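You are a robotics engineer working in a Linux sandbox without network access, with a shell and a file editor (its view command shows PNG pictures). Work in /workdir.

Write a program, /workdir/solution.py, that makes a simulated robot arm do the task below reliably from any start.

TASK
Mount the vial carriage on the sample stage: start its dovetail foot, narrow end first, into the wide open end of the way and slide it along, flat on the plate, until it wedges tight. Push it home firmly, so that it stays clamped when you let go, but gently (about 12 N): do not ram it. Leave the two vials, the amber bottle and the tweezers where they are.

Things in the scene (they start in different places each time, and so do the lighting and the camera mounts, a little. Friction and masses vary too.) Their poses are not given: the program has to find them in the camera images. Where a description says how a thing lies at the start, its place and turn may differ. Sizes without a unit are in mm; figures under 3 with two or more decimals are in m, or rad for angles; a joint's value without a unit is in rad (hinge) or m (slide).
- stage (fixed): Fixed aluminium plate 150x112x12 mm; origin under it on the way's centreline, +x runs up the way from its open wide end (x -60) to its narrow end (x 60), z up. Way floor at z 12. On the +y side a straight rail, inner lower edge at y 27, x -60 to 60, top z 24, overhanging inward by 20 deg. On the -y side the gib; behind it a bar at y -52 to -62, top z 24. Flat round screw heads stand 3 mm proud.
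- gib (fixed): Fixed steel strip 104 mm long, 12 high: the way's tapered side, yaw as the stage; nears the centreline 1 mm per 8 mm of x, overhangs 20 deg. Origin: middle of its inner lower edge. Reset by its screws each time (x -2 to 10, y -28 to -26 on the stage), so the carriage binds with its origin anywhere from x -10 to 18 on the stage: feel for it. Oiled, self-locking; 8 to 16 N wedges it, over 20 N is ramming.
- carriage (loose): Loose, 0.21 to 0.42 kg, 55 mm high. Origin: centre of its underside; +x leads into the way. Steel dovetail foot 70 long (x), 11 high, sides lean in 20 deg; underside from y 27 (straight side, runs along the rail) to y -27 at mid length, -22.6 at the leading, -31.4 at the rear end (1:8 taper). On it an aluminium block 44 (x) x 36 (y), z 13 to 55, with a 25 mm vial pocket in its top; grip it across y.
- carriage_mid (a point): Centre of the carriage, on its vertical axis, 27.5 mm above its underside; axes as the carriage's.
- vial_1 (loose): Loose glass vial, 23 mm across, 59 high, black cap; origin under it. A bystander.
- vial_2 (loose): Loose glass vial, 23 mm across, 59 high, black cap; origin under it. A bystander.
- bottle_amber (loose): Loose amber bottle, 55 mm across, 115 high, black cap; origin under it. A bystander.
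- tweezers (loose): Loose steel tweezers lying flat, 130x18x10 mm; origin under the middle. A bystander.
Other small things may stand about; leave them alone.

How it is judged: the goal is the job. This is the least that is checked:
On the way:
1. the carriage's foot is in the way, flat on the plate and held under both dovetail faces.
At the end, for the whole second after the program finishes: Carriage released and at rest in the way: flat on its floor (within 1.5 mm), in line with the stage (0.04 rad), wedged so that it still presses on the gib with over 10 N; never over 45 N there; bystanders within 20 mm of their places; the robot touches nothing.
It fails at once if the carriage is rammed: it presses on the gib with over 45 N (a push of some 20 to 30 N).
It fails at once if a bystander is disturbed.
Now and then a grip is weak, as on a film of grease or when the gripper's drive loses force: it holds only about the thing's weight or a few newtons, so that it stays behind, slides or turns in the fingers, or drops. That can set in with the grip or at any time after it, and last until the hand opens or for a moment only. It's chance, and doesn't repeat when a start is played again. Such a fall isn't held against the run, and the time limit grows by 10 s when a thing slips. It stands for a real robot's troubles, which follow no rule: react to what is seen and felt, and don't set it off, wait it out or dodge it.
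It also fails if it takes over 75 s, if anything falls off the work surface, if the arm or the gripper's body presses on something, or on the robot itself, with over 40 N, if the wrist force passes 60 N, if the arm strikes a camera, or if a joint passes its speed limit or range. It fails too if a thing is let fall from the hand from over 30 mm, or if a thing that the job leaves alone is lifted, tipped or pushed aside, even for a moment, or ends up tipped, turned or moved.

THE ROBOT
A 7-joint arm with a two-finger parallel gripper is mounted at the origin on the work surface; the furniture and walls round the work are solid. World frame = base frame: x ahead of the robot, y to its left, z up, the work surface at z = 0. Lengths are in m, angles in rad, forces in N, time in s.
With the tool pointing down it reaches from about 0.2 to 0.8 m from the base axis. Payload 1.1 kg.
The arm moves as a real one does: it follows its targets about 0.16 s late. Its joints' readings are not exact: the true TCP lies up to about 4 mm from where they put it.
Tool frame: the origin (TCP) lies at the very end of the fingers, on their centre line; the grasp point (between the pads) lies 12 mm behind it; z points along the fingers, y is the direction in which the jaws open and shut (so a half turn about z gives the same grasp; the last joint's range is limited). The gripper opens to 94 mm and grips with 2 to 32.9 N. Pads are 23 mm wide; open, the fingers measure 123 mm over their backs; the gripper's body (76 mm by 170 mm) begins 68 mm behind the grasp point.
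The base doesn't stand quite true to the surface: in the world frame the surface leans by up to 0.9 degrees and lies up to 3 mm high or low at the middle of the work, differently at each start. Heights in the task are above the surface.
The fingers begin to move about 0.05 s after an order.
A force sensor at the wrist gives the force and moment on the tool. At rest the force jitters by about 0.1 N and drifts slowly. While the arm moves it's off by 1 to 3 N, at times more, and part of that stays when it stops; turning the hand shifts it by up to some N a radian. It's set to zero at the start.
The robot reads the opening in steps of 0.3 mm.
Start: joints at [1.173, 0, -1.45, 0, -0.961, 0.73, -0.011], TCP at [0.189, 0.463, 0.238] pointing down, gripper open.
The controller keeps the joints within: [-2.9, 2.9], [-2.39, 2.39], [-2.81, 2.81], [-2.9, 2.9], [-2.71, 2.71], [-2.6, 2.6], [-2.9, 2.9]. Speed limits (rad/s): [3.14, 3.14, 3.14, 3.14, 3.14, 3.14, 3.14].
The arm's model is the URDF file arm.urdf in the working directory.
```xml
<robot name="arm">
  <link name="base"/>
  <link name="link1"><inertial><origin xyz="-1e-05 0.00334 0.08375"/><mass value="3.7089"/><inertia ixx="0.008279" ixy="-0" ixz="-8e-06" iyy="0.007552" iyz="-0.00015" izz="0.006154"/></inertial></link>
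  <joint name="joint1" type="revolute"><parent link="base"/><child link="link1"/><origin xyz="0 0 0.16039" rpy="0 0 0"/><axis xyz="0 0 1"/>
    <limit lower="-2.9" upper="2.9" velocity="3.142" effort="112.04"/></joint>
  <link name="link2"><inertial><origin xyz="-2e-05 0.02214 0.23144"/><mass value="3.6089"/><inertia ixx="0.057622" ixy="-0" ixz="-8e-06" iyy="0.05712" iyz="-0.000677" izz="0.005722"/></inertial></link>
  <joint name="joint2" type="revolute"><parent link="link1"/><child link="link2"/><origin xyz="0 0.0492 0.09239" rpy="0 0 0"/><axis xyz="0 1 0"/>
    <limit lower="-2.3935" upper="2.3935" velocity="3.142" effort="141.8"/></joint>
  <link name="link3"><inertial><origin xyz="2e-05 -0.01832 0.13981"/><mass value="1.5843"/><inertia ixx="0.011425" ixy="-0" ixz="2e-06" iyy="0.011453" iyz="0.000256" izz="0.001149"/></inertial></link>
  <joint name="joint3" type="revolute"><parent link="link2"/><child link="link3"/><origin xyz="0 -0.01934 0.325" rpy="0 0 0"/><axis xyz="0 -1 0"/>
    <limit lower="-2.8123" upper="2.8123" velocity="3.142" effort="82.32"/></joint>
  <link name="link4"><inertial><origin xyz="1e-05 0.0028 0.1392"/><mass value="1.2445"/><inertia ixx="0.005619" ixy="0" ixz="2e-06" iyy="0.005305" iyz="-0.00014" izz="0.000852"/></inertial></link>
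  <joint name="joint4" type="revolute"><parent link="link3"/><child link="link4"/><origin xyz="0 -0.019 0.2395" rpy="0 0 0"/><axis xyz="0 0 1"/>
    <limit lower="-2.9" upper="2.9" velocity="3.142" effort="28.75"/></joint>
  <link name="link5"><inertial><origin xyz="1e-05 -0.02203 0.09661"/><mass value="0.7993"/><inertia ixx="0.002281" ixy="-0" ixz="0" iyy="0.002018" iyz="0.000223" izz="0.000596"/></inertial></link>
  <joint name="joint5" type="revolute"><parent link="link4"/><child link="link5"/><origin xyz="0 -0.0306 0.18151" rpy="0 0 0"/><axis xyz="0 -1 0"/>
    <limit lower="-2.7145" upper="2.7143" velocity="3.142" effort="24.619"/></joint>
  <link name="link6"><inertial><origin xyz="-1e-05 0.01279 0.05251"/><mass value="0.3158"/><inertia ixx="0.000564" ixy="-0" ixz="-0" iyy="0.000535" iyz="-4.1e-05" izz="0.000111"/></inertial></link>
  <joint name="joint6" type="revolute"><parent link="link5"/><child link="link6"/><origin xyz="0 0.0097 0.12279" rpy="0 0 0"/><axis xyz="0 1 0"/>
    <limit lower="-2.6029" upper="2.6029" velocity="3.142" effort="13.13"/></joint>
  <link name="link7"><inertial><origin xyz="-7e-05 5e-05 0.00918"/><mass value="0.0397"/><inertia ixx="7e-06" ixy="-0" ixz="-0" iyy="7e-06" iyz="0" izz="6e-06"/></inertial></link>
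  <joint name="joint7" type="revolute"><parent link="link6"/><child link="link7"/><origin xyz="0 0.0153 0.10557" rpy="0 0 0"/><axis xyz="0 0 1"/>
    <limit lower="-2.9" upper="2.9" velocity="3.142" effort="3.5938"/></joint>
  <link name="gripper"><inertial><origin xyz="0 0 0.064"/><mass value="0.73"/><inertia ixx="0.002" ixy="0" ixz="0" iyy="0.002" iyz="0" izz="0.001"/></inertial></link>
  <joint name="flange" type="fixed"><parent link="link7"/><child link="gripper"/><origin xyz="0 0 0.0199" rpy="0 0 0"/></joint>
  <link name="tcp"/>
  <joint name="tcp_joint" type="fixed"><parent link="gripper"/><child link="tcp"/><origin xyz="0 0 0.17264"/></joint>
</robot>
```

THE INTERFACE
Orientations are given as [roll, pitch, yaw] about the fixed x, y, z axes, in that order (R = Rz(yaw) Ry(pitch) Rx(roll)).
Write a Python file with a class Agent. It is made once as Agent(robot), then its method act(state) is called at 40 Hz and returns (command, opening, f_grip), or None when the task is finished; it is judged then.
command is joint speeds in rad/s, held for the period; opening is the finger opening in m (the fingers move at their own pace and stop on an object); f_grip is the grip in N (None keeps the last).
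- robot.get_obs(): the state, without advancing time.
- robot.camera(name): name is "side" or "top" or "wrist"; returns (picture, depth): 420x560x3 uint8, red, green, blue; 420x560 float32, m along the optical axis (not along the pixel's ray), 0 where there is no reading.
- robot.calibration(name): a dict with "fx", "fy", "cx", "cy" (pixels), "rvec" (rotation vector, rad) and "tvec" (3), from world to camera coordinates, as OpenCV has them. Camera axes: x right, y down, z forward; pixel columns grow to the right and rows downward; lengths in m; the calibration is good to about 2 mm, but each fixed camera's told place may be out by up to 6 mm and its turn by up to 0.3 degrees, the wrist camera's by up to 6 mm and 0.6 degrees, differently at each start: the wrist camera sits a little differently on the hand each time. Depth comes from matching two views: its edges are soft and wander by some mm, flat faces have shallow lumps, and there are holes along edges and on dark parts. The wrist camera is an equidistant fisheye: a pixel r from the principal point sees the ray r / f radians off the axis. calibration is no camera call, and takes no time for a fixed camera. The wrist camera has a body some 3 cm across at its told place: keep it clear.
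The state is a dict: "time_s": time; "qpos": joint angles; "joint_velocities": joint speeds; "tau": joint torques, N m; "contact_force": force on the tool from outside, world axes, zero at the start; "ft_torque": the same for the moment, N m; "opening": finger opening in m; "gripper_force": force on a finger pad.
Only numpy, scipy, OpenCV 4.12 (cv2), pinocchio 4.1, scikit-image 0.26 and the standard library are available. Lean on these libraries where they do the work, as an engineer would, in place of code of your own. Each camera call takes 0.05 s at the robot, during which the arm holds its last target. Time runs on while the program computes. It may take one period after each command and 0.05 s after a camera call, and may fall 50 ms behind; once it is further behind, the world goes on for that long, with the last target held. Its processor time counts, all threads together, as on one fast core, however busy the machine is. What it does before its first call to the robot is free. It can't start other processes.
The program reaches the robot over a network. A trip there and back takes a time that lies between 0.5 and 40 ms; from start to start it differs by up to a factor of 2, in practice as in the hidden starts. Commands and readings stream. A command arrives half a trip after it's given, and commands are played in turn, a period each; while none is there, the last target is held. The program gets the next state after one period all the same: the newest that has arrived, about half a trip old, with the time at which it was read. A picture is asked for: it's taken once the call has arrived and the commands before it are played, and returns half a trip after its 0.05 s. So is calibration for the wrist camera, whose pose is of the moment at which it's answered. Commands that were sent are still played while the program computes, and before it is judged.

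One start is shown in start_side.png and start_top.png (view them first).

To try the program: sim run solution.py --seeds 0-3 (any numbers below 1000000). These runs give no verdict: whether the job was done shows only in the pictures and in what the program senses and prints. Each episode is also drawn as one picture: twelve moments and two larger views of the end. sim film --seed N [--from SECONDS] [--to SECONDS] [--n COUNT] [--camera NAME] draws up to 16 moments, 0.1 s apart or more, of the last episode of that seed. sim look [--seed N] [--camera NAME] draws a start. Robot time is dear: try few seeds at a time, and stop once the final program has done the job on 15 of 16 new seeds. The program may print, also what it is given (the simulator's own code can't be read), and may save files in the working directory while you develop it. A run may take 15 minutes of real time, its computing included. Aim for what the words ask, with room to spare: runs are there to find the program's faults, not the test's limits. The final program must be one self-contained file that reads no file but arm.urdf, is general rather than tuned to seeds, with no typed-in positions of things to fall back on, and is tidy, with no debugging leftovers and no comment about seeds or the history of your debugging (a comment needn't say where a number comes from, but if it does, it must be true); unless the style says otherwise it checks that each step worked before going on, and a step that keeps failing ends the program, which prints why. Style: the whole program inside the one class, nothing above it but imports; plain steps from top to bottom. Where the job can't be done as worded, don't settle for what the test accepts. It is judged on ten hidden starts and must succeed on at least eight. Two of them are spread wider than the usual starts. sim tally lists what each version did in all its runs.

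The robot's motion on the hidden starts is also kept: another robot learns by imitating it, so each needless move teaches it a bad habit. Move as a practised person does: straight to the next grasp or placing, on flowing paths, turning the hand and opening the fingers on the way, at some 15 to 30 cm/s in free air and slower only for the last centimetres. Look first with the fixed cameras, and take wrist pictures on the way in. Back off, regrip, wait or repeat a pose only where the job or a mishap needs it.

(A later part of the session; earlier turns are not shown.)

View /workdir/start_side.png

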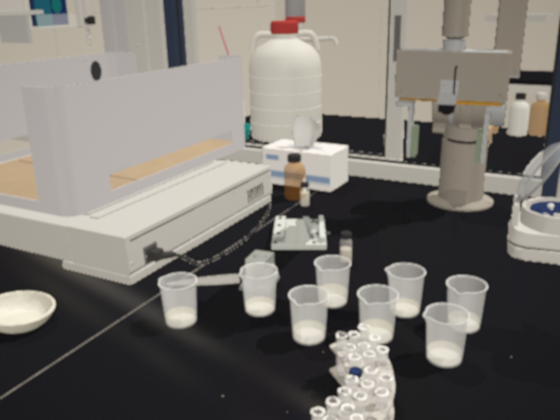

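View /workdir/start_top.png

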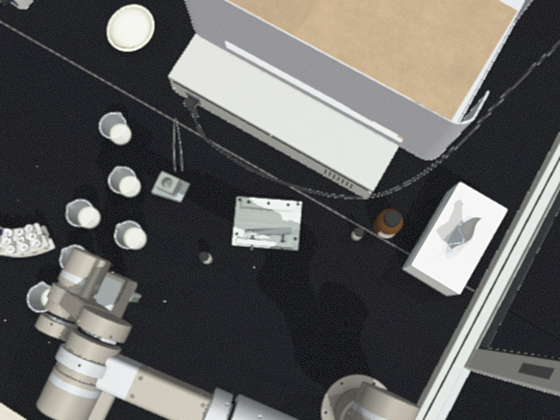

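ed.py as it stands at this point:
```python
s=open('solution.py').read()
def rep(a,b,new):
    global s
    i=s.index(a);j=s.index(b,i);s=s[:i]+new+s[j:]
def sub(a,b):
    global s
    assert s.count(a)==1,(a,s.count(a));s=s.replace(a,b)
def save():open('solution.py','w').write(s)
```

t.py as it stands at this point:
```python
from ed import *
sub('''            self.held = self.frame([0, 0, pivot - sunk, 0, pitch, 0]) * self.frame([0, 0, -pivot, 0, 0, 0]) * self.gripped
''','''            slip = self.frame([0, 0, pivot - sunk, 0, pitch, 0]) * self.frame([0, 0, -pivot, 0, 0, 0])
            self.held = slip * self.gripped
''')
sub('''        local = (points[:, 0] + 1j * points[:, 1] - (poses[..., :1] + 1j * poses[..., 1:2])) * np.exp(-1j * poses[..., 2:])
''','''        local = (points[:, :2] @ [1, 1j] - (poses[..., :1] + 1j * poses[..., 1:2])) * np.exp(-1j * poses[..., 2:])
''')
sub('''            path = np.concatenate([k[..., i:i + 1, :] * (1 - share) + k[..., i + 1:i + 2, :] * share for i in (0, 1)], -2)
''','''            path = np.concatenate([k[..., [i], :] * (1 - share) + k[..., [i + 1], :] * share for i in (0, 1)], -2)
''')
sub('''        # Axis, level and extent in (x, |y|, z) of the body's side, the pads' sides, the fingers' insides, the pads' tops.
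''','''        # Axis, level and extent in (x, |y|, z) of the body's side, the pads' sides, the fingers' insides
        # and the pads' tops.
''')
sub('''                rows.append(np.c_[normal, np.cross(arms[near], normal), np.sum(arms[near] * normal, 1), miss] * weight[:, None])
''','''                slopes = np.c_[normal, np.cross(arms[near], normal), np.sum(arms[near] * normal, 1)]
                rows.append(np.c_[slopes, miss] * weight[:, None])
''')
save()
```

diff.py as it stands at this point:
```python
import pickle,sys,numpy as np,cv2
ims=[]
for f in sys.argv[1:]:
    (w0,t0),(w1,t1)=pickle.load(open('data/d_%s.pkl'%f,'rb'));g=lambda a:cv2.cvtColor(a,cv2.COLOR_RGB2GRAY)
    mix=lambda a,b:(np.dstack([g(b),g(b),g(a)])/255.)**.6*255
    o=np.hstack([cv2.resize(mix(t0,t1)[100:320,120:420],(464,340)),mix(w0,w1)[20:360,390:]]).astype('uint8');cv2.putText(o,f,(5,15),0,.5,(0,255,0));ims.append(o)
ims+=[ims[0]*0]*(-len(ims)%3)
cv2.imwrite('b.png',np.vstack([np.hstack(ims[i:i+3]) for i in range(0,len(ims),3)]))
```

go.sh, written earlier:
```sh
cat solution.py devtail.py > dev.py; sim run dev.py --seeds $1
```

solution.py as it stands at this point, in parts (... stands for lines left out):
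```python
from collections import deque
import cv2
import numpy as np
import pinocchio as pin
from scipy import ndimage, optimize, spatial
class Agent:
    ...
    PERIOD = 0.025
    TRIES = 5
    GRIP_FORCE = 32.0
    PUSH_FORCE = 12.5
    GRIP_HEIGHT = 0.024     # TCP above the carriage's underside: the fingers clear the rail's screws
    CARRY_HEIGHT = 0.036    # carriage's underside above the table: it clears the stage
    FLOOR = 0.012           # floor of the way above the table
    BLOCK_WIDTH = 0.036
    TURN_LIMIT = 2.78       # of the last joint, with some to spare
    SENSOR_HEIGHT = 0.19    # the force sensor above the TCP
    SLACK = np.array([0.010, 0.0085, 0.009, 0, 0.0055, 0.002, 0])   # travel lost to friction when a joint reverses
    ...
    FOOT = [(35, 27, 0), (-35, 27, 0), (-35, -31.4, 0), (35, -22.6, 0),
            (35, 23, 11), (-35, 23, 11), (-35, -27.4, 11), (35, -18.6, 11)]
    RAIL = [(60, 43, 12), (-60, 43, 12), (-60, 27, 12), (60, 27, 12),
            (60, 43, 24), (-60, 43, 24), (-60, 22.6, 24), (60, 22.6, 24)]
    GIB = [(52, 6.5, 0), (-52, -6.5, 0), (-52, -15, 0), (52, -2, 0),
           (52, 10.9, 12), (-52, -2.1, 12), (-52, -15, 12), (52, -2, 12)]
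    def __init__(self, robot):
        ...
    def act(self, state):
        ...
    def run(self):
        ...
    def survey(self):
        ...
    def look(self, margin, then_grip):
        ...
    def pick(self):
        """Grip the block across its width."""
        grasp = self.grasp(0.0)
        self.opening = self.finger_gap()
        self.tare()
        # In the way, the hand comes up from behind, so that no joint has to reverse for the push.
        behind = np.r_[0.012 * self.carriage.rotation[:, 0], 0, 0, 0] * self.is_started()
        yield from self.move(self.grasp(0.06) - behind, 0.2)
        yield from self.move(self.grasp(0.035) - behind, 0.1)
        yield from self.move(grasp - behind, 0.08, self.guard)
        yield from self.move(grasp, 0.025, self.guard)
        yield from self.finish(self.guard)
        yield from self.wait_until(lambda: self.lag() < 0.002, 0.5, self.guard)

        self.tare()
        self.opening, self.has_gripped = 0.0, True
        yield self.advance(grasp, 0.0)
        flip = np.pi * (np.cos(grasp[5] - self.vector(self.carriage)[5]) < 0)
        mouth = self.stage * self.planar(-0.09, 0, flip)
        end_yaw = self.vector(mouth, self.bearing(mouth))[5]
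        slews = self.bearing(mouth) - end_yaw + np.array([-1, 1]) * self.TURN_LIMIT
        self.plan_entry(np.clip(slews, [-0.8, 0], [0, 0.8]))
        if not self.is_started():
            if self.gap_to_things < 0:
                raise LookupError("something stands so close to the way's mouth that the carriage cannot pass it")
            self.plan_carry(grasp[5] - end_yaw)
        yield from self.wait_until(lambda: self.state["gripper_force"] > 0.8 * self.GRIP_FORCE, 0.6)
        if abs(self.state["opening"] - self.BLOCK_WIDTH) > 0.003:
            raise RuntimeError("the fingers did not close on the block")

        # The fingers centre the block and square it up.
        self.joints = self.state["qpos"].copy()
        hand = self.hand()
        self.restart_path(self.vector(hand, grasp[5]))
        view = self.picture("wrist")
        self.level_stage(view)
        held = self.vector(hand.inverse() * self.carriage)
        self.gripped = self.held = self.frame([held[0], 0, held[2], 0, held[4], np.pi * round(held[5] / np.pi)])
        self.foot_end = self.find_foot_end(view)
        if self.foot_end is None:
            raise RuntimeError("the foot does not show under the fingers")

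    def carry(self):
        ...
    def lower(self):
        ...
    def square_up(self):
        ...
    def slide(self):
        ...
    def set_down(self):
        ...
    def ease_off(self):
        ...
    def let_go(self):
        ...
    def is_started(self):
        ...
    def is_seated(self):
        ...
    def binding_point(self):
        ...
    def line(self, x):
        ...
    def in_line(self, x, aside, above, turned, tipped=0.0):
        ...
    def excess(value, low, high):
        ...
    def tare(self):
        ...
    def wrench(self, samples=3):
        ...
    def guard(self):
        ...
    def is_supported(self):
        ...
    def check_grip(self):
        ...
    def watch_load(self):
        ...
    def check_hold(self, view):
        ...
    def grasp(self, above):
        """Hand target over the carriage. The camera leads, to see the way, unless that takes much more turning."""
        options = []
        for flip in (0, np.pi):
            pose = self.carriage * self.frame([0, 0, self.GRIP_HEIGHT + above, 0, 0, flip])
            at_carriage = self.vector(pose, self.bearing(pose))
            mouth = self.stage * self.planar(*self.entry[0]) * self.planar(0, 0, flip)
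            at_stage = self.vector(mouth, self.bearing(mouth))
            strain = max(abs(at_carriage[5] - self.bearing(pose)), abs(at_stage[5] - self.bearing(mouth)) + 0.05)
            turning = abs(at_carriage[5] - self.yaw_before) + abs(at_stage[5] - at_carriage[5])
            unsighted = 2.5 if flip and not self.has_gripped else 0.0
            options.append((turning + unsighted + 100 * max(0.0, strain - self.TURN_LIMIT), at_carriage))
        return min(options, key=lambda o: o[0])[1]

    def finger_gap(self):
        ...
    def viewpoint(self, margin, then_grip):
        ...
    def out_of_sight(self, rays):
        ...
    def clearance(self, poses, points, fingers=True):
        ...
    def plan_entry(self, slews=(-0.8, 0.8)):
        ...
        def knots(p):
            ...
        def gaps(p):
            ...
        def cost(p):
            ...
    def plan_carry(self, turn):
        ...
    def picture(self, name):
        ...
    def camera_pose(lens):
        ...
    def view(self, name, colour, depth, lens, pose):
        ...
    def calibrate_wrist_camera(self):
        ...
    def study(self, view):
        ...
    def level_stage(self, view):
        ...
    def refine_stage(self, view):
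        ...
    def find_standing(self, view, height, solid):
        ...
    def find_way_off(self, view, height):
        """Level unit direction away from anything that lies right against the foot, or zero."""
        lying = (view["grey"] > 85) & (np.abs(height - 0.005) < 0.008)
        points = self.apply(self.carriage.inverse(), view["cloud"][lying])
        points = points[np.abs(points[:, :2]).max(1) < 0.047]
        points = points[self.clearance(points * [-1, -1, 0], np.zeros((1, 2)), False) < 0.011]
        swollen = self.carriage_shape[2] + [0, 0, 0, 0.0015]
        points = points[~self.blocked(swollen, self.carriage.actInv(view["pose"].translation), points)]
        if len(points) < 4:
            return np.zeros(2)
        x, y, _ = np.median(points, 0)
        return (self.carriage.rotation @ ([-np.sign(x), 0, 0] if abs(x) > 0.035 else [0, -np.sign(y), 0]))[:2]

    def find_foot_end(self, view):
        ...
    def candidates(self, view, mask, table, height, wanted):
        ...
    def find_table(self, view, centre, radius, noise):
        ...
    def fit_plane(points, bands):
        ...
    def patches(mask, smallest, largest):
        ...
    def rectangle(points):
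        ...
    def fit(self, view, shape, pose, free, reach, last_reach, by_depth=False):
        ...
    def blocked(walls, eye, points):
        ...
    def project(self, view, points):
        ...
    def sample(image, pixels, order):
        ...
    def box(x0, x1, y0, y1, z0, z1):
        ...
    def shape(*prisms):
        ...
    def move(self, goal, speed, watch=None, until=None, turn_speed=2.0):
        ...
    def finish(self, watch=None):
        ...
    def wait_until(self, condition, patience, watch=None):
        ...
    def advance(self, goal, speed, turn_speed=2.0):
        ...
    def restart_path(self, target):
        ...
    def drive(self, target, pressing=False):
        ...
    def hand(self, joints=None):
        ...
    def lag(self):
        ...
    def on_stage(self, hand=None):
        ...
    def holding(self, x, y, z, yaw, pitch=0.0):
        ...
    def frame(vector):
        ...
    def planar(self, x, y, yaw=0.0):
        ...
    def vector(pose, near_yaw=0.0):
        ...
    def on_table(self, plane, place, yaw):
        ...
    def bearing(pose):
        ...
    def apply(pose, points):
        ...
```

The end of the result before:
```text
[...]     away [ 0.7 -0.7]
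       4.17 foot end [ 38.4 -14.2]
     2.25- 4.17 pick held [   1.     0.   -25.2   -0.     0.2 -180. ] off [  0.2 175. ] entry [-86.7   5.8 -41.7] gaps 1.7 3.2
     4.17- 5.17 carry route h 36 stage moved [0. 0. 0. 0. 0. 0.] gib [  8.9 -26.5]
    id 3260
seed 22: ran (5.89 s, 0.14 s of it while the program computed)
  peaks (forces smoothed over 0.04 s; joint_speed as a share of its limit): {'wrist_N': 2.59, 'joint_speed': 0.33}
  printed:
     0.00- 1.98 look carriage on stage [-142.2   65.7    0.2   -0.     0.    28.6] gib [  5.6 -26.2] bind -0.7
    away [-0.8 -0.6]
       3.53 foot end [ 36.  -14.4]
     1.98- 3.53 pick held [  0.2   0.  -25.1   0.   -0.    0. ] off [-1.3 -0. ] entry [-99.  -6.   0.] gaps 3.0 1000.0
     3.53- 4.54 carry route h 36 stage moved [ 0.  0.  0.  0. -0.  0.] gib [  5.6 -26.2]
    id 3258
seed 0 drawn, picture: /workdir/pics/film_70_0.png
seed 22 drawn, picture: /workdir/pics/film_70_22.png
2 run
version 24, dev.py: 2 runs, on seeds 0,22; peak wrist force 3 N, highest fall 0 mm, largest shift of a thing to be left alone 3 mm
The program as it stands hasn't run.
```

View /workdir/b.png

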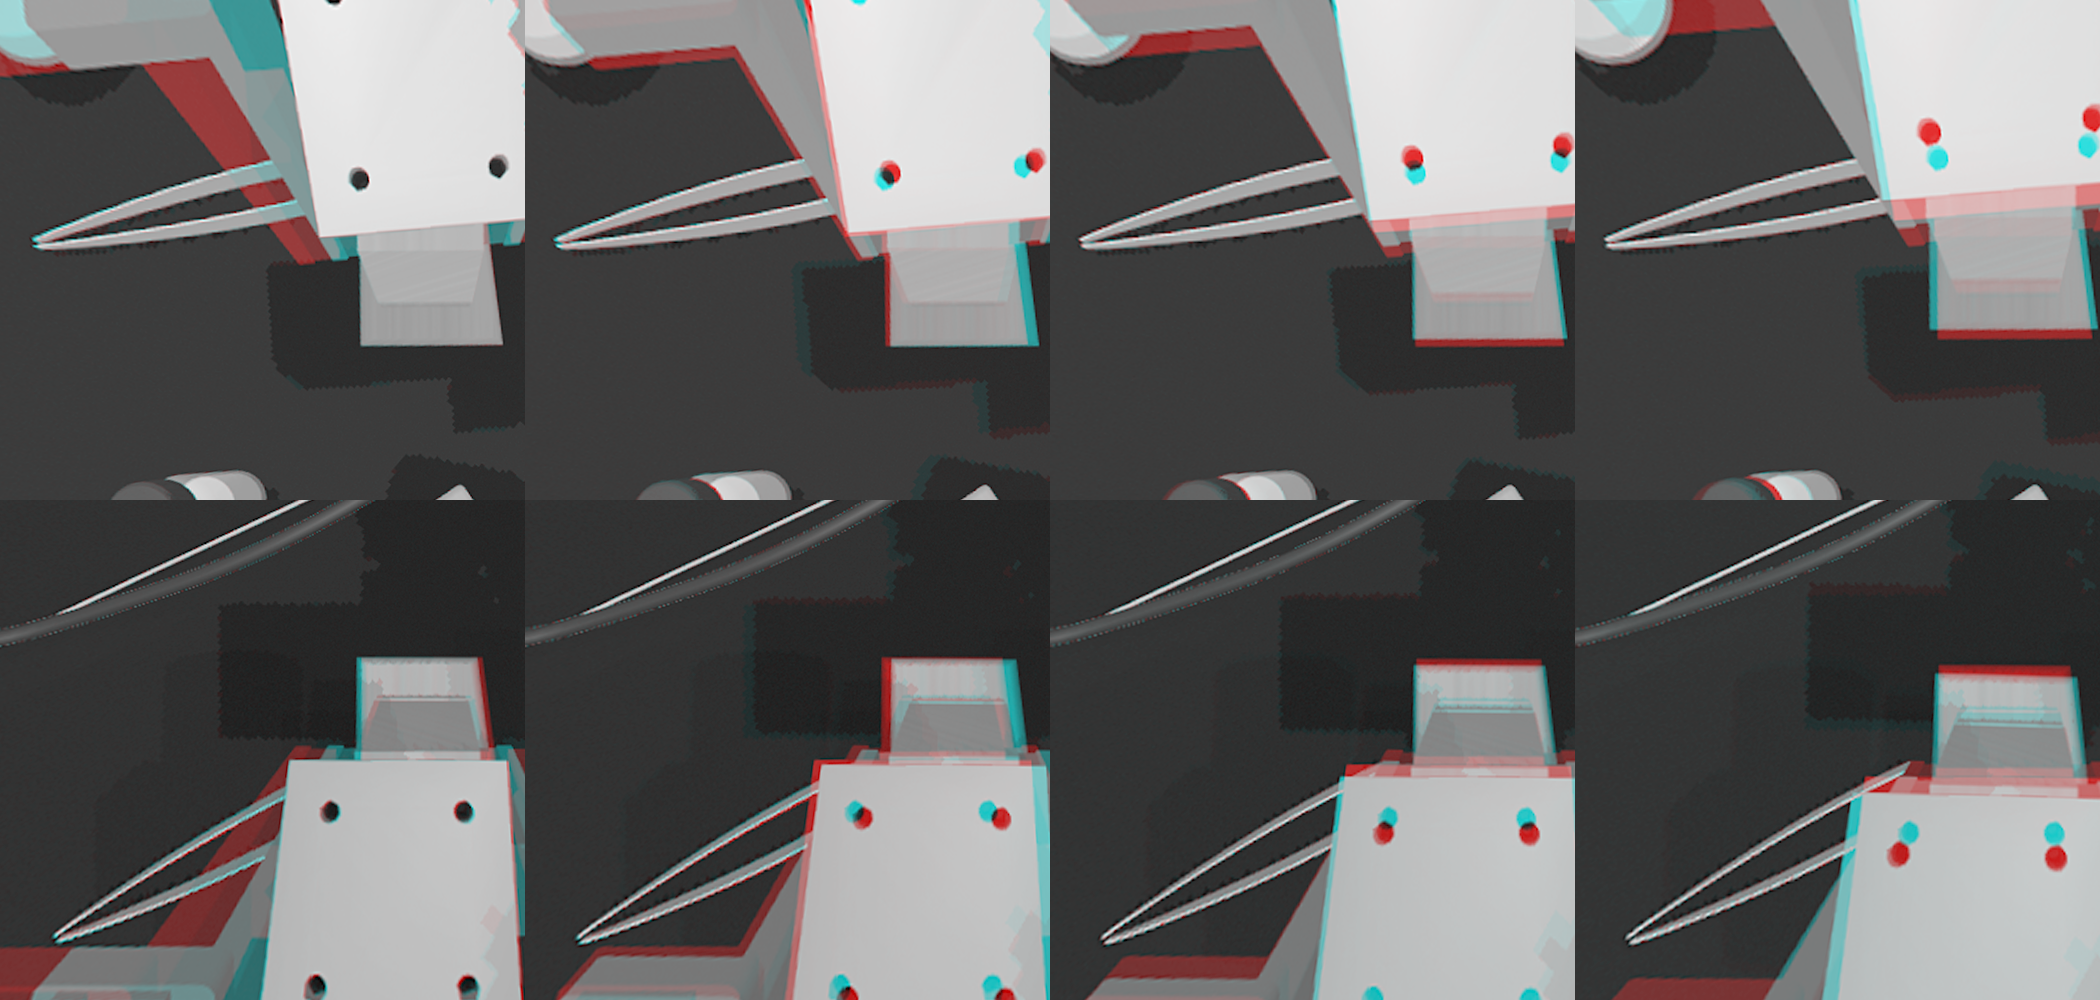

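```bash
cd /workdir && cat > tip.py <<'EOF'
import pickle,sys,numpy as np,cv2,pinocchio as pin
from solution import Agent
A=Agent.__new__(Agent);rows=[]
np.set_printoptions(precision=1,suppress=True,linewidth=200)
for f in sys.argv[1:]:
    log,views=pickle.load(open('data/r_%s.pkl'%f,'rb'));w=[v for v in views if v['name']=='wrist']
    C=pin.SE3(w[1]['carriage']);r=[]
    y,x=np.meshgrid(np.arange(.17,.01,-.0002),np.arange(.07,-.07,-.0002));P=A.apply(C,np.stack([x,y,x*0+.005],-1))
    for v in w[:7]:
        v['pose']=pin.SE3(v['pose']);px=A.project(v,P)[0].astype('float32');g=cv2.remap(v['grey'],px[...,0],px[...,1],cv2.INTER_CUBIC);r.append(g)
        m=(g>90)&(y>.13);n,l,st,_=cv2.connectedComponentsWithStats(m.astype('uint8'))
        print(f,v['phase'],'%.2f'%v['t'],[(round(y[l==k].max()*1e3,1),round(x[l==k].mean()*1e3,1)) for k in range(1,n) if 300<st[k,4]<9000 and st[k,0]>0],'cam',C.actInv(v['pose'].translation)*1e3)
    rows.append(r[0])
    H=np.array([np.r_[l['st']['time_s'],A.vector(C.inverse()*pin.SE3(l['hand']))*[1e3,1e3,1e3,57.3,57.3,57.3],l['st']['opening']*1e3] for l in log if w[1]['t']-.1<l['st']['time_s']<w[2]['t']+.7]);print(H[::2])
cv2.imwrite('b.png',np.hstack(rows))
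EOF
python tip.py 3260 3258
```

View /workdir/b.png

```text
3260 look 2.02 [(np.float64(140.4), np.float64(66.8)), (np.float64(137.2), np.float64(68.3))] cam [-27.9   5.5 274.9]
3260 open 3.90 [(np.float64(155.8), np.float64(6.1))] cam [-81.8  -5.2 178.3]
3260 pick 4.17 [(np.float64(157.2), np.float64(6.3))] cam [-81.5  -5.2 177.4]
3260 carry 4.82 [(np.float64(158.6), np.float64(6.5))] cam [-82.8  -8.4 185.4]
3260 carry 4.90 [(np.float64(158.4), np.float64(6.5))] cam [-82.1  -8.6 192.4]
3260 carry 5.17 [(np.float64(158.2), np.float64(9.3)), (np.float64(157.6), np.float64(2.9))] cam [-83.3  -8.2 208.7]
[[   3.8    0.4    0.4   28.1    0.     0.  -175.    59.9]
 [   3.9    0.3    0.4   26.3    0.     0.  -175.    59.9]
 [   4.     0.5    0.4   25.1    0.     0.1 -175.    59.9]
 [   4.1    0.9    0.3   25.1    0.     0.1 -175.    39.6]
 [   4.2    0.9    0.3   25.1    0.     0.1 -175.    37. ]
 [   4.3    0.9    0.3   25.1    0.     0.1 -175.    37. ]
 [   4.3    0.9    0.3   25.1    0.     0.1 -175.    37. ]
 [   4.4    0.9    0.3   25.1    0.     0.1 -175.    37. ]
 [   4.4    0.9    0.3   25.1    0.     0.1 -175.    37. ]
 [   4.5    0.8   -0.3   25.     0.     0.1 -175.1   37. ]
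 [   4.5    0.6   -1.3   25.1    0.     0.1 -175.2   37. ]
 [   4.6    0.5   -2.1   25.1    0.     0.1 -175.2   37. ]
 [   4.6   -0.1   -2.5   25.1    0.     0.  -175.3   37. ]
 [   4.7   -1.1   -2.8   25.4   -0.    -0.1 -175.3   37. ]
 [   4.7   -1.7   -3.    26.9   -0.1   -0.3 -175.4   37. ]
 [   4.8   -1.6   -3.1   29.8   -0.1   -0.2 -175.4   37. ]]
3258 look 1.75 [(np.float64(141.6), np.float64(58.6)), (np.float64(143.6), np.float64(-65.6))] cam [ 22.    0.1 282.7]
3258 open 3.25 [(np.float64(146.4), np.float64(58.6)), (np.float64(143.8), np.float64(-65.7))] cam [ 82.   -3.8 181.7]
3258 pick 3.53 [(np.float64(147.0), np.float64(58.6)), (np.float64(143.6), np.float64(-65.7))] cam [ 82.   -3.3 181. ]
3258 carry 4.16 [(np.float64(146.8), np.float64(58.5)), (np.float64(143.8), np.float64(-65.5))] cam [ 82.9  -7.4 187.1]
3258 carry 4.28 [(np.float64(146.4), np.float64(58.6)), (np.float64(143.6), np.float64(-65.5))] cam [ 82.9  -8.  196.9]
3258 carry 4.54 [(np.float64(147.8), np.float64(58.3)), (np.float64(143.6), np.float64(-65.5))] cam [ 82.7 -11.1 212.4]
[[ 3.2  0.2  0.4 28.2  0.  -0.1  0.1 59.9]
 [ 3.2 -0.1  0.3 26.4  0.  -0.   0.  59.9]
 [ 3.3 -0.2  0.6 25.   0.1 -0.   0.  59.9]
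 [ 3.4 -0.2  0.8 25.   0.1 -0.   0.  58.4]
 [ 3.4 -0.2  0.9 25.   0.1 -0.   0.  51.9]
 [ 3.5 -0.2  0.9 25.   0.1 -0.   0.  42.6]
 [ 3.5 -0.2  1.2 25.   0.2 -0.   0.  35.8]
 [ 3.6 -0.2  1.2 25.   0.2 -0.   0.  35.8]
 [ 3.7 -0.2  1.2 25.   0.2 -0.   0.  35.8]
 [ 3.7 -0.2  1.2 25.   0.2 -0.   0.  35.8]
 [ 3.8 -0.2  1.2 25.   0.2 -0.   0.  35.8]
 [ 3.8  0.1  1.2 25.   0.2 -0.   0.  35.8]
 [ 3.9  0.4  1.2 25.   0.2 -0.  -0.  35.8]
 [ 3.9  0.7  0.8 25.   0.2 -0.  -0.1 35.8]
 [ 4.   0.8 -0.6 25.   0.  -0.  -0.1 35.8]
 [ 4.   0.8 -1.8 25.8 -0.1 -0.  -0.1 35.8]
 [ 4.1  0.8 -2.4 27.6 -0.1 -0.  -0.1 35.8]
 [ 4.1  0.7 -3.  29.9 -0.1 -0.  -0.1 35.8]]
```

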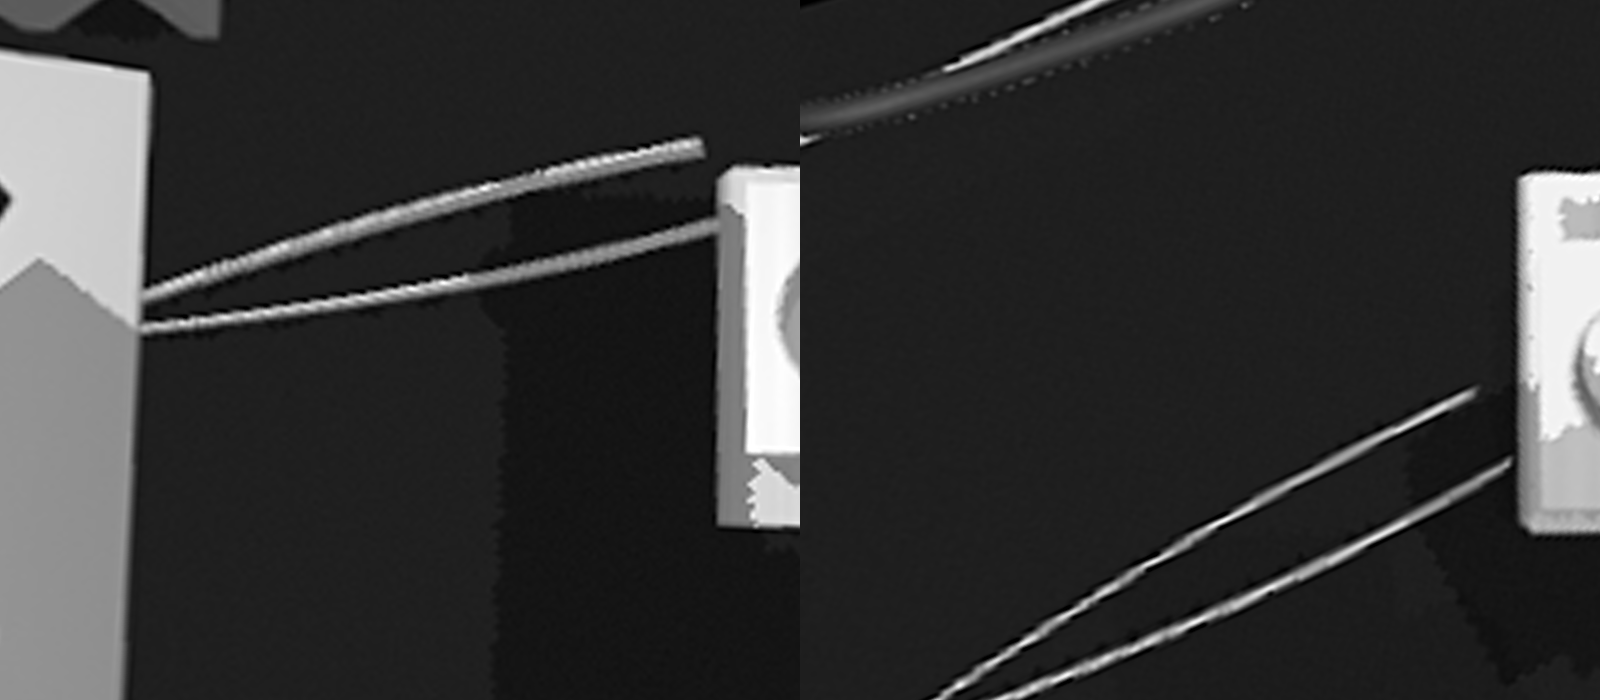

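```bash
cd /workdir && python - <<'EOF'
import pickle,glob,numpy as np,pinocchio as pin,os
from solution import Agent
A=Agent.__new__(Agent)
out=set()
for f in sorted(glob.glob('data/r_*.pkl'),key=os.path.getmtime):
    log,views=pickle.load(open(f,'rb'))
    w=[v for v in views if v['phase']=='pick']
    if not w:continue
    S=pin.SE3(w[0]['stage']);C=pin.SE3(w[0]['carriage']);m=S*A.planar(-.09,0)
    a=A.vector(m,A.bearing(m))[5]-A.bearing(m);c=A.vector(C,A.bearing(C))[5]-A.bearing(C)
    j=np.array([l['q'][6] for l in log])
    print(f[7:-4],'stage rel %.2f carriage rel %.2f  j7 %.2f..%.2f'%(a,c,j.min(),j.max()),'r %.2f'%np.hypot(*S.translation[:2]))
EOF
```

```text
1543 stage rel -1.92 carriage rel 2.50  j7 -1.49..0.62 r 0.45
1544 stage rel -2.39 carriage rel -2.83  j7 -0.94..0.27 r 0.49
1630 stage rel -2.39 carriage rel -2.83  j7 -0.94..0.27 r 0.49
1628 stage rel -2.39 carriage rel -1.83  j7 -1.33..-0.01 r 0.49
1627 stage rel -2.15 carriage rel -0.72  j7 -0.01..2.29 r 0.45
1836 stage rel -2.15 carriage rel -0.72  j7 -0.01..2.16 r 0.45
1838 stage rel -2.40 carriage rel -1.84  j7 -0.01..2.40 r 0.49
1833 stage rel -2.40 carriage rel 0.17  j7 -0.19..2.87 r 0.46
1986 stage rel -2.29 carriage rel -0.90  j7 -0.01..2.29 r 0.47
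1988 stage rel -2.13 carriage rel -0.57  j7 -0.01..2.12 r 0.44
1993 stage rel -2.34 carriage rel -2.69  j7 -0.01..2.67 r 0.48
1985 stage rel -2.40 carriage rel 0.16  j7 -0.18..2.36 r 0.46
2017 stage rel -2.01 carriage rel -1.83  j7 -0.01..1.99 r 0.45
2020 stage rel -2.36 carriage rel -1.01  j7 -0.01..2.37 r 0.45
2185 stage rel -2.29 carriage rel -0.90  j7 -0.01..2.29 r 0.47
2207 stage rel -2.13 carriage rel -0.57  j7 -0.01..2.13 r 0.44
2229 stage rel -2.01 carriage rel -1.83  j7 -0.01..2.14 r 0.45
2253 stage rel -1.91 carriage rel 2.50  j7 -1.49..0.62 r 0.45
2351 stage rel -2.29 carriage rel 2.29  j7 -1.09..0.82 r 0.46
2352 stage rel -2.55 carriage rel -1.03  j7 -0.01..2.57 r 0.45
2350 stage rel -2.42 carriage rel -1.87  j7 -0.01..2.43 r 0.44
2449 stage rel -2.29 carriage rel 2.30  j7 -1.28..0.82 r 0.46
2452 stage rel -2.24 carriage rel -2.23  j7 -0.01..2.23 r 0.46
2454 stage rel -2.39 carriage rel -2.83  j7 -1.12..0.27 r 0.49
2525 stage rel -2.29 carriage rel 2.30  j7 -1.29..0.82 r 0.46
2524 stage rel -2.42 carriage rel -1.87  j7 -0.01..2.44 r 0.44
2523 stage rel -2.39 carriage rel -2.83  j7 -1.12..0.27 r 0.49
2605 stage rel -2.55 carriage rel -1.03  j7 -0.01..2.57 r 0.45
2601 stage rel -2.29 carriage rel 2.30  j7 -1.29..0.82 r 0.46
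2603 stage rel -2.39 carriage rel -2.83  j7 -1.12..0.27 r 0.49
2683 stage rel -2.29 carriage rel 2.30  j7 -1.29..0.82 r 0.46
2709 stage rel -1.87 carriage rel 0.04  j7 -0.05..1.89 r 0.45
2736 stage rel -2.34 carriage rel -1.67  j7 -0.01..2.34 r 0.46
2785 stage rel -2.29 carriage rel 2.30  j7 -1.29..0.82 r 0.46
2811 stage rel -1.87 carriage rel 0.04  j7 -0.05..1.89 r 0.45
2841 stage rel -2.34 carriage rel -1.67  j7 -0.01..2.48 r 0.46
2964 stage rel -1.96 carriage rel 2.85  j7 -1.63..0.41 r 0.44
2965 stage rel -2.29 carriage rel 0.22  j7 -0.23..2.30 r 0.45
2962 stage rel -2.00 carriage rel -1.53  j7 -0.01..2.01 r 0.43
2963 stage rel -2.48 carriage rel -0.83  j7 -0.01..2.49 r 0.48
3078 stage rel -2.09 carriage rel -1.54  j7 -0.01..2.10 r 0.42
3075 stage rel -2.29 carriage rel 2.23  j7 -1.09..0.89 r 0.44
3076 stage rel -2.40 carriage rel 0.17  j7 -0.19..2.36 r 0.46
3081 stage rel -1.98 carriage rel 2.51  j7 -1.46..0.62 r 0.44
3258 stage rel -2.00 carriage rel -1.53  j7 -0.01..1.61 r 0.43
3260 stage rel -2.40 carriage rel 0.17  j7 -0.01..2.87 r 0.46
```

```bash
cd /workdir && python - <<'EOF'
import pickle,sys,numpy as np,cv2,pinocchio as pin
from solution import Agent
A=Agent.__new__(Agent);rows=[]
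np.set_printoptions(precision=1,suppress=True,linewidth=200)
for f in ['3076','2962']:
    log,views=pickle.load(open('data/r_%s.pkl'%f,'rb'));w=[v for v in views if v['name']=='wrist']
    C=pin.SE3(w[1]['carriage']);r=[]
    y,x=np.meshgrid(np.arange(.17,-.04,-.0004),np.arange(.07,-.09,-.0004));P=A.apply(C,np.stack([x,y,x*0+.005],-1))
    for v in w[:4]:
        v['pose']=pin.SE3(v['pose']);px=A.project(v,P)[0].astype('float32');g=cv2.remap(v['grey'],px[...,0],px[...,1],cv2.INTER_CUBIC);r.append(g)
    rows.append(np.hstack([np.dstack([b,b,r[0]]) for b in r[1:]]))
    H=np.array([np.r_[l['st']['time_s'],A.vector(C.inverse()*pin.SE3(l['hand']))*[1e3,1e3,1e3,57.3,57.3,57.3],l['st']['opening']*1e3,l['st']['contact_force']@C.rotation] for l in log if w[1]['t']-.3<l['st']['time_s']<w[1]['t']+1.2]);print(H[::2])
cv2.imwrite('b.png',((np.vstack(rows)/255.)**.7*255).astype('uint8'))
EOF
```

View /workdir/b.png

```text
[[  3.8   0.4  -0.3  28.2  -0.   -0.   -0.   59.9   1.   -2.6  -0.1]
 [  3.9   0.3  -0.3  26.4  -0.   -0.   -0.   59.9   1.   -2.5   0. ]
 [  3.9   0.3  -0.3  25.4  -0.   -0.   -0.   59.9   0.9  -2.7  -0.3]
 [  4.    0.8  -0.4  25.1  -0.   -0.1  -0.   44.4   1.3  -2.2   0.2]
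 [  4.1   0.9  -0.4  25.1  -0.   -0.1  -0.   35.8   1.8   1.4  -0.5]
 [  4.2   0.9  -0.3  25.1  -0.   -0.1  -0.   35.8   1.2  -2.3   0.8]
 [  4.2   0.9  -0.3  25.1  -0.   -0.1  -0.   35.8   1.3  -2.3   0.7]
 [  4.3   0.9  -0.3  25.1  -0.   -0.1  -0.   35.8   1.2  -2.4   0.8]
 [  4.3   0.9  -0.3  25.1  -0.   -0.1  -0.   35.8   1.1  -2.5   0.9]
 [  4.4   0.9  -0.3  25.1  -0.   -0.1  -0.   35.8   1.1  -2.3   0.9]
 [  4.5   0.9  -0.3  25.1  -0.   -0.1  -0.   35.8   1.8  -2.4   3.5]
 [  4.5   0.6  -0.2  25.1  -0.   -0.1  -0.   35.8   1.6  -2.4  -0. ]
 [  4.5  -0.3  -0.   25.2   0.   -0.1   0.   35.8   1.9  -2.3  -1.6]
 [  4.6  -1.7   0.2  25.6   0.    0.1   0.   35.8   1.1  -2.3  -2.6]
 [  4.7  -2.1   0.3  27.2   0.    0.    0.   35.8   1.4  -2.5  -2.3]
 [  4.7  -2.5   0.4  29.6   0.    0.1   0.   35.8   1.1  -2.3  -2. ]
 [  4.8  -3.5   0.7  32.4   0.    0.1   0.   35.8   0.8  -2.8  -2.2]
 [  4.8  -4.4   0.9  36.    0.1   0.2   0.   35.8   0.7  -2.2  -3. ]
 [  4.8  -4.3   0.9  40.7   0.    0.2   0.   35.8   0.6  -2.9  -2.8]
 [  4.9  -3.7   0.9  45.9   0.    0.    0.   35.8   1.7  -2.7  -1.7]
 [  5.   -4.1   1.   50.2   0.   -0.   -0.2  35.8   1.4  -2.4  -2.7]
 [  5.   -4.9   0.7  54.7  -0.   -0.1  -0.9  35.8   1.6  -2.7  -2. ]
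 [  5.   -6.7  -0.   58.8  -0.   -0.3  -2.2  35.8   2.2  -2.8  -1.5]
 [  5.1 -10.8  -0.6  61.1  -0.   -0.3  -4.4  35.8   1.3  -2.3  -2.3]
 [  5.2 -16.3  -1.1  62.1  -0.   -0.3  -7.4  35.8   0.4  -2.6  -2.5]
 [  5.2 -22.6  -1.2  62.4   0.   -0.2 -11.   35.8   0.9  -4.2  -2.8]
 [  5.2 -28.9  -1.1  62.5   0.   -0.2 -15.2  35.8   0.   -5.1  -1.7]]
[[  3.2  -0.1   0.4  27.2   0.   -0.    0.   59.9  -1.8   2.2  -0.3]
 [  3.2  -0.2   0.3  25.8   0.   -0.    0.   59.9  -2.    2.4   0. ]
 [  3.3  -0.2   0.5  25.2   0.   -0.    0.   59.9  -1.6   2.2   0.1]
 [  3.3  -0.2   0.7  25.    0.1  -0.    0.   55.4  -1.8   2.4   0.2]
 [  3.4  -0.2   0.8  25.    0.1  -0.    0.   47.4  -1.6   2.2  -0. ]
 [  3.4  -0.2   0.7  25.    0.1  -0.    0.   37.8  -1.6  -1.4   1.5]
 [  3.5  -0.2   1.2  25.    0.2  -0.    0.   35.8  -1.2   1.9  -0.7]
 [  3.6  -0.2   1.2  25.    0.2  -0.    0.   35.8  -1.5   2.4  -0.3]
 [  3.6  -0.2   1.2  25.    0.2  -0.    0.   35.8  -1.4   2.1  -0.3]
 [  3.7  -0.2   1.2  25.    0.2  -0.    0.   35.8  -1.7   2.1  -0.5]
 [  3.8  -0.2   1.2  25.    0.2  -0.    0.   35.8  -2.4   2.2  -0.7]
 [  3.8   0.2   1.2  25.    0.2  -0.   -0.   35.8  -1.8   2.3  -0. ]
 [  3.9   0.5   1.1  25.    0.2  -0.   -0.   35.8  -1.8   2.9   0. ]
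 [  3.9   0.7   0.2  25.    0.1  -0.   -0.1  35.8  -1.7   2.7  -2.4]
 [  4.    0.8  -1.2  25.3  -0.   -0.   -0.1  35.8  -1.3   2.7  -2.6]
 [  4.    0.8  -2.1  26.6  -0.1  -0.   -0.1  35.8  -1.3   2.1  -2.1]
 [  4.    0.8  -2.6  28.7  -0.1  -0.   -0.1  35.8  -1.6   3.   -2.2]
 [  4.1   0.7  -3.5  31.2  -0.1  -0.   -0.1  35.8  -1.    2.5  -2.2]
 [  4.2   0.7  -4.7  34.3  -0.2   0.   -0.1  35.8  -0.6   2.   -2.5]
 [  4.2   0.6  -4.9  38.6  -0.3   0.   -0.1  35.8  -1.5   1.7  -2.5]
 [  4.2   0.7  -4.5  43.7  -0.2  -0.   -0.2  35.8  -1.2   2.2  -2.6]
 [  4.3   0.7  -4.2  48.6  -0.1  -0.   -0.4  35.8  -1.5   2.9  -1.6]
 [  4.3   0.6  -5.4  52.5  -0.1  -0.   -0.9  35.8  -0.7   2.1  -2.7]
 [  4.4   0.5  -6.4  56.8   0.1  -0.   -1.9  35.8  -1.6   2.7  -2. ]
 [  4.5   0.4  -8.6  60.    0.2  -0.   -3.2  35.8  -1.8   3.4  -1.9]
 [  4.5   0.2 -13.2  61.6   0.1  -0.   -4.8  35.8  -2.3   2.7  -2.1]
 [  4.5   0.4 -18.6  62.1   0.1  -0.   -6.6  35.8  -1.4   3.1  -2.1]
 [  4.6   0.7 -24.5  62.2   0.   -0.   -8.6  35.8  -1.3   2.8  -2.1]
 [  4.7   1.  -30.6  62.3  -0.   -0.  -10.6  35.8  -1.6   2.9  -1.7]]
```

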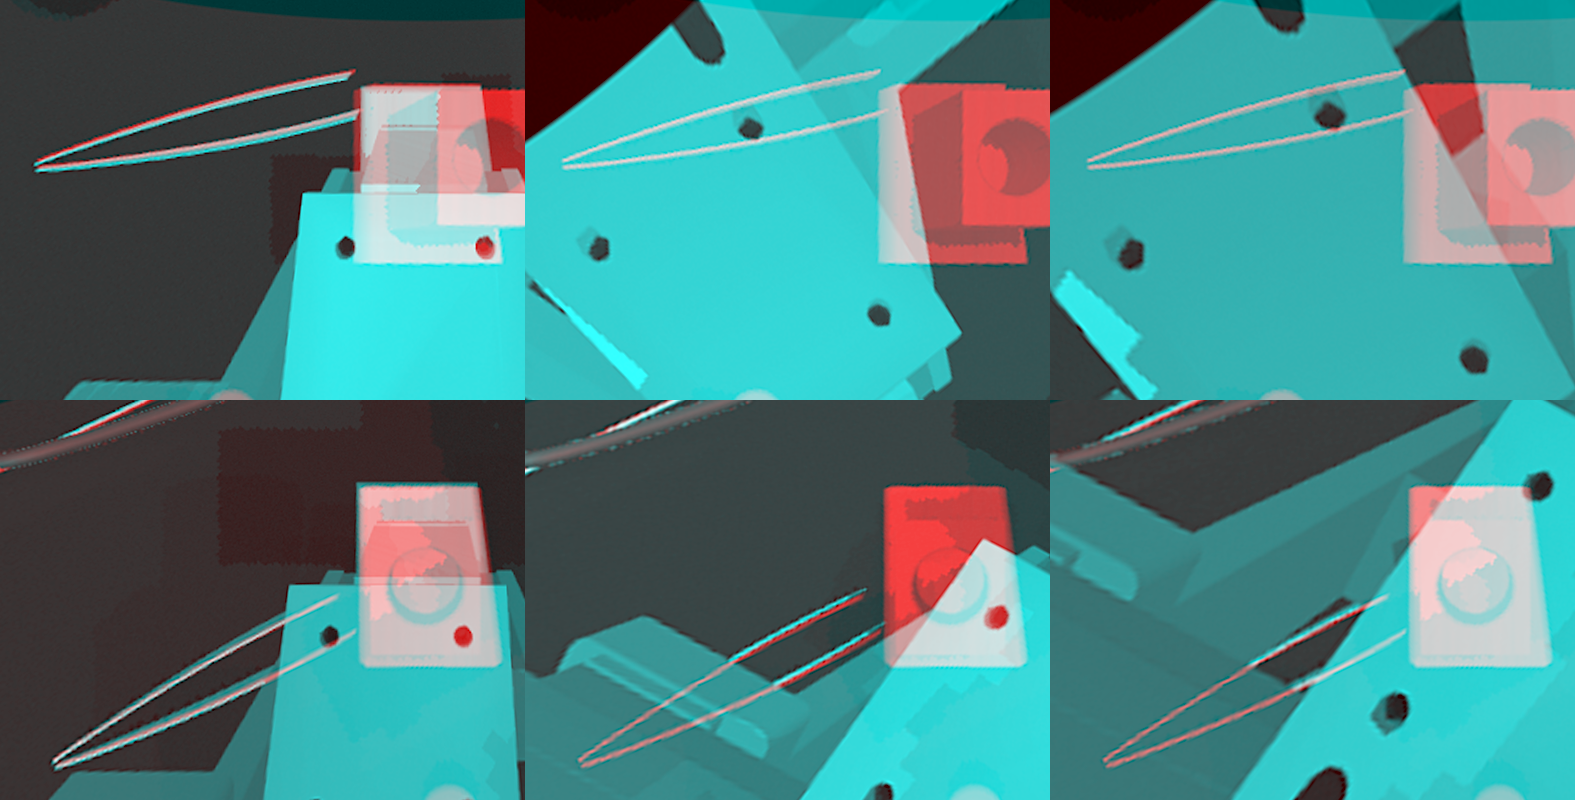

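```bash
cd /workdir && cat > t.py <<'EOF'
from ed import *
sub('''        return (self.carriage.rotation @ ([-np.sign(x), 0, 0] if abs(x) > 0.035 else [0, -np.sign(y), 0]))[:2]
''','''        return self.carriage.rotation[:2, :2] @ [-np.sign(x) * (abs(x) > 0.03), -np.sign(y) * (abs(y) > 0.018)]
''')
sub('''Level unit direction away''','''Level direction away''')
rep('''            mouth = self.stage * self.planar(*self.entry[0]) * self.planar(0, 0, flip)''','''        return min(options''','''            mouth = self.stage * self.planar(-0.09, 0, flip)
            at_stage = self.vector(mouth, self.bearing(mouth))
            twists = at_carriage[5] - self.bearing(pose), at_stage[5] - self.bearing(mouth)
            cost = abs(at_carriage[5] - self.yaw_before) + abs(at_stage[5] - at_carriage[5])
            cost += 2.5 if flip and not self.has_gripped else 0.0
            cost += 5.0 if abs(twists[1] + self.entry[0, 2]) > self.TURN_LIMIT else 0.0
            cost += 200 * max(0.0, np.abs(twists).max() - self.TURN_LIMIT)
            options.append((cost, at_carriage))
''')
sub('''        grasp = self.grasp(0.0)
''','''        grasp = self.grasp(0.0) + np.r_[0.001 * self.away, 0, 0, 0, 0]
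''')
sub('''        """Grip the block across its width."""
''','''        """Grip the block across its width."""
        place = self.vector(self.stage.inverse() * self.carriage)
        if self.is_started() and place[0] > -0.03:     # so far in, the way lines it up better than the camera can tell
            self.carriage = self.stage * self.frame(place * [1, 1, 1, 1, 1, 0])
''')
save()
EOF
python t.py; sh go.sh 0,20,21,23 | grep -v "foot end\|let_go\|drawn\|printed" | tee out.txt;  python diff.py $(grep " id " out.txt | awk '{print $2}'); sim tally | tail -2
```

View /workdir/b.png

```text
seed 0: ran (16.39 s, 0.52 s of it while the program computed)
  peaks (forces smoothed over 0.04 s; joint_speed as a share of its limit): {'wrist_N': 14.92, 'joint_speed': 0.63}
     0.00- 2.14 look carriage on stage [-158.1   86.8    0.     0.     0.   145.5] gib [  8.1 -26.6] bind 4.6
     2.14- 4.17 pick held [  0.    0.  -25.5   0.    0.1   0. ] off [ 1.2 -0. ] entry [-70.3  -4.7   0.1] gaps 0.3 5.7
     4.17- 6.61 carry route h 36 stage moved [ 2.4 -0.4  0.7  0.1 -0.  -0.2] gib [  7.7 -26.4]
     6.61- 7.88 lower at [-69.8  -4.5  18.7  -0.   -0.   -0. ] w [-0.3 -0.3  0.5  4.2 -4.6  0. ]
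     7.88-11.23 slide at [ 2.3 -0.2 12.3  0.4  0.   0. ] w [-13.9  -3.6   7.6 -58.4 -44.4 -15.1]
    11.73-12.43 look carriage on stage [ 0.2 -0.3 11.4  0.   0.  -0.4] gib [  7.7 -26.4] bind 2.7
    The carriage is wedged in the way.
       done at 12.43
    id 3416
seed 20: ran (15.42 s, 0.29 s of it while the program computed)
  peaks (forces smoothed over 0.04 s; joint_speed as a share of its limit): {'wrist_N': 16.8, 'joint_speed': 0.44}
     0.00- 2.01 look carriage on stage [-135.4   31.8    0.2    0.     0.   -81. ] gib [ -0.3 -27.5] bind 3.4
     2.01- 3.61 pick held [  -1.     0.   -25.2    0.    -0.1 -180. ] off [ -0.4 180. ] entry [-99.  -6.   0.] gaps 3.0 1000.0
     3.61- 5.57 carry route h 36 stage moved [ 0.   0.   0.2  0.1  0.  -0. ] gib [ -0.3 -27.5]
     5.57- 6.24 lower at [-98.2  -6.2  21.7  -0.   -0.1   0. ] w [ 0.2  0.1  0.4 -2.7  4.7  0.3]
     6.24-10.47 slide at [ 1.9 -0.9 12.4  0.1 -0.1  0.1] w [-14.3  -1.7  11.6 -29.2 -32.5  -7.3]
    10.97-11.68 look carriage on stage [ 1.3  0.2 11.9  0.   0.  -1. ] gib [ -0.3 -27.5] bind 3.4
    The carriage is wedged in the way.
       done at 11.68
    id 3414
seed 21: ran (15.4 s, 0.12 s of it while the program computed)
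  peaks (forces smoothed over 0.04 s; joint_speed as a share of its limit): {'wrist_N': 15.84, 'joint_speed': 0.58}
     0.00- 1.93 look carriage on stage [-175.1  -38.1    0.2   -0.    -0.   152.9] gib [ -2. -26.] bind -10.0
     1.93- 3.36 pick held [ -0.9   0.  -25.2   0.    0.1   0. ] off [0.3 0. ] entry [-99.  -6.   0.] gaps 2.5 1000.0
     3.36- 5.74 carry route h 36 stage moved [ 1.4 -0.5 -0.1 -0.   0.1 -0. ] gib [  5.2 -26.4]
     5.74- 6.42 lower at [-99.2  -6.6  21.9  -0.1   0.   -0.1] w [ 0.1 -0.3 -0.3  4.6  4.3  2.5]
     6.42-10.24 slide at [-1.3 -0.2 12.7  0.3  0.   0.1] w [-14.1  -3.2   9.5 -58.9 -33.4 -10.5]
    10.74-11.47 look carriage on stage [-3.3 -0.7 11.8  0.   0.   0.7] gib [  5.2 -26.4] bind 0.7
    The carriage is wedged in the way.
       done at 11.47
    id 3412
seed 23: ran (16.13 s, 0.58 s of it while the program computed)
  peaks (forces smoothed over 0.04 s; joint_speed as a share of its limit): {'wrist_N': 14.01, 'joint_speed': 0.52}
     0.00- 2.24 look carriage on stage [-180.3  110.8   -0.1   -0.     0.    91.8] gib [  8.2 -26.5] bind 4.4
     2.24- 4.03 pick held [ -0.8   0.  -25.2   0.    0.1   0. ] off [-0.9 -0. ] entry [-91.7  -7.9  -0. ] gaps 3.2 13.2
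     4.03- 6.17 carry route h 36 stage moved [ 1.2 -1.3  0.5 -0.   0.1  0.1] gib [  6.2 -26.5]
     6.17- 6.85 lower at [-90.6  -7.5  21.9   0.   -0.1  -0.1] w [-0.3  0.  -0.4  3.4 -5.2  2.3]
     6.85-11.00 slide at [ 0.6 -0.1 12.3  0.2  0.1 -0.1] w [-13.3  -2.3   7.2 -28.9 -48.6 -12.4]
    11.50-12.20 look carriage on stage [-1.  -0.5 11.6 -0.   0.   0.4] gib [  6.2 -26.5] bind 2.2
    The carriage is wedged in the way.
       done at 12.20
    id 3415
4 run
version 25, dev.py: 4 runs, on seeds 0,20-21,23; peak wrist force 17 N, highest fall 0 mm, largest shift of a thing to be left alone 1 mm
The program as it stands hasn't run.
```

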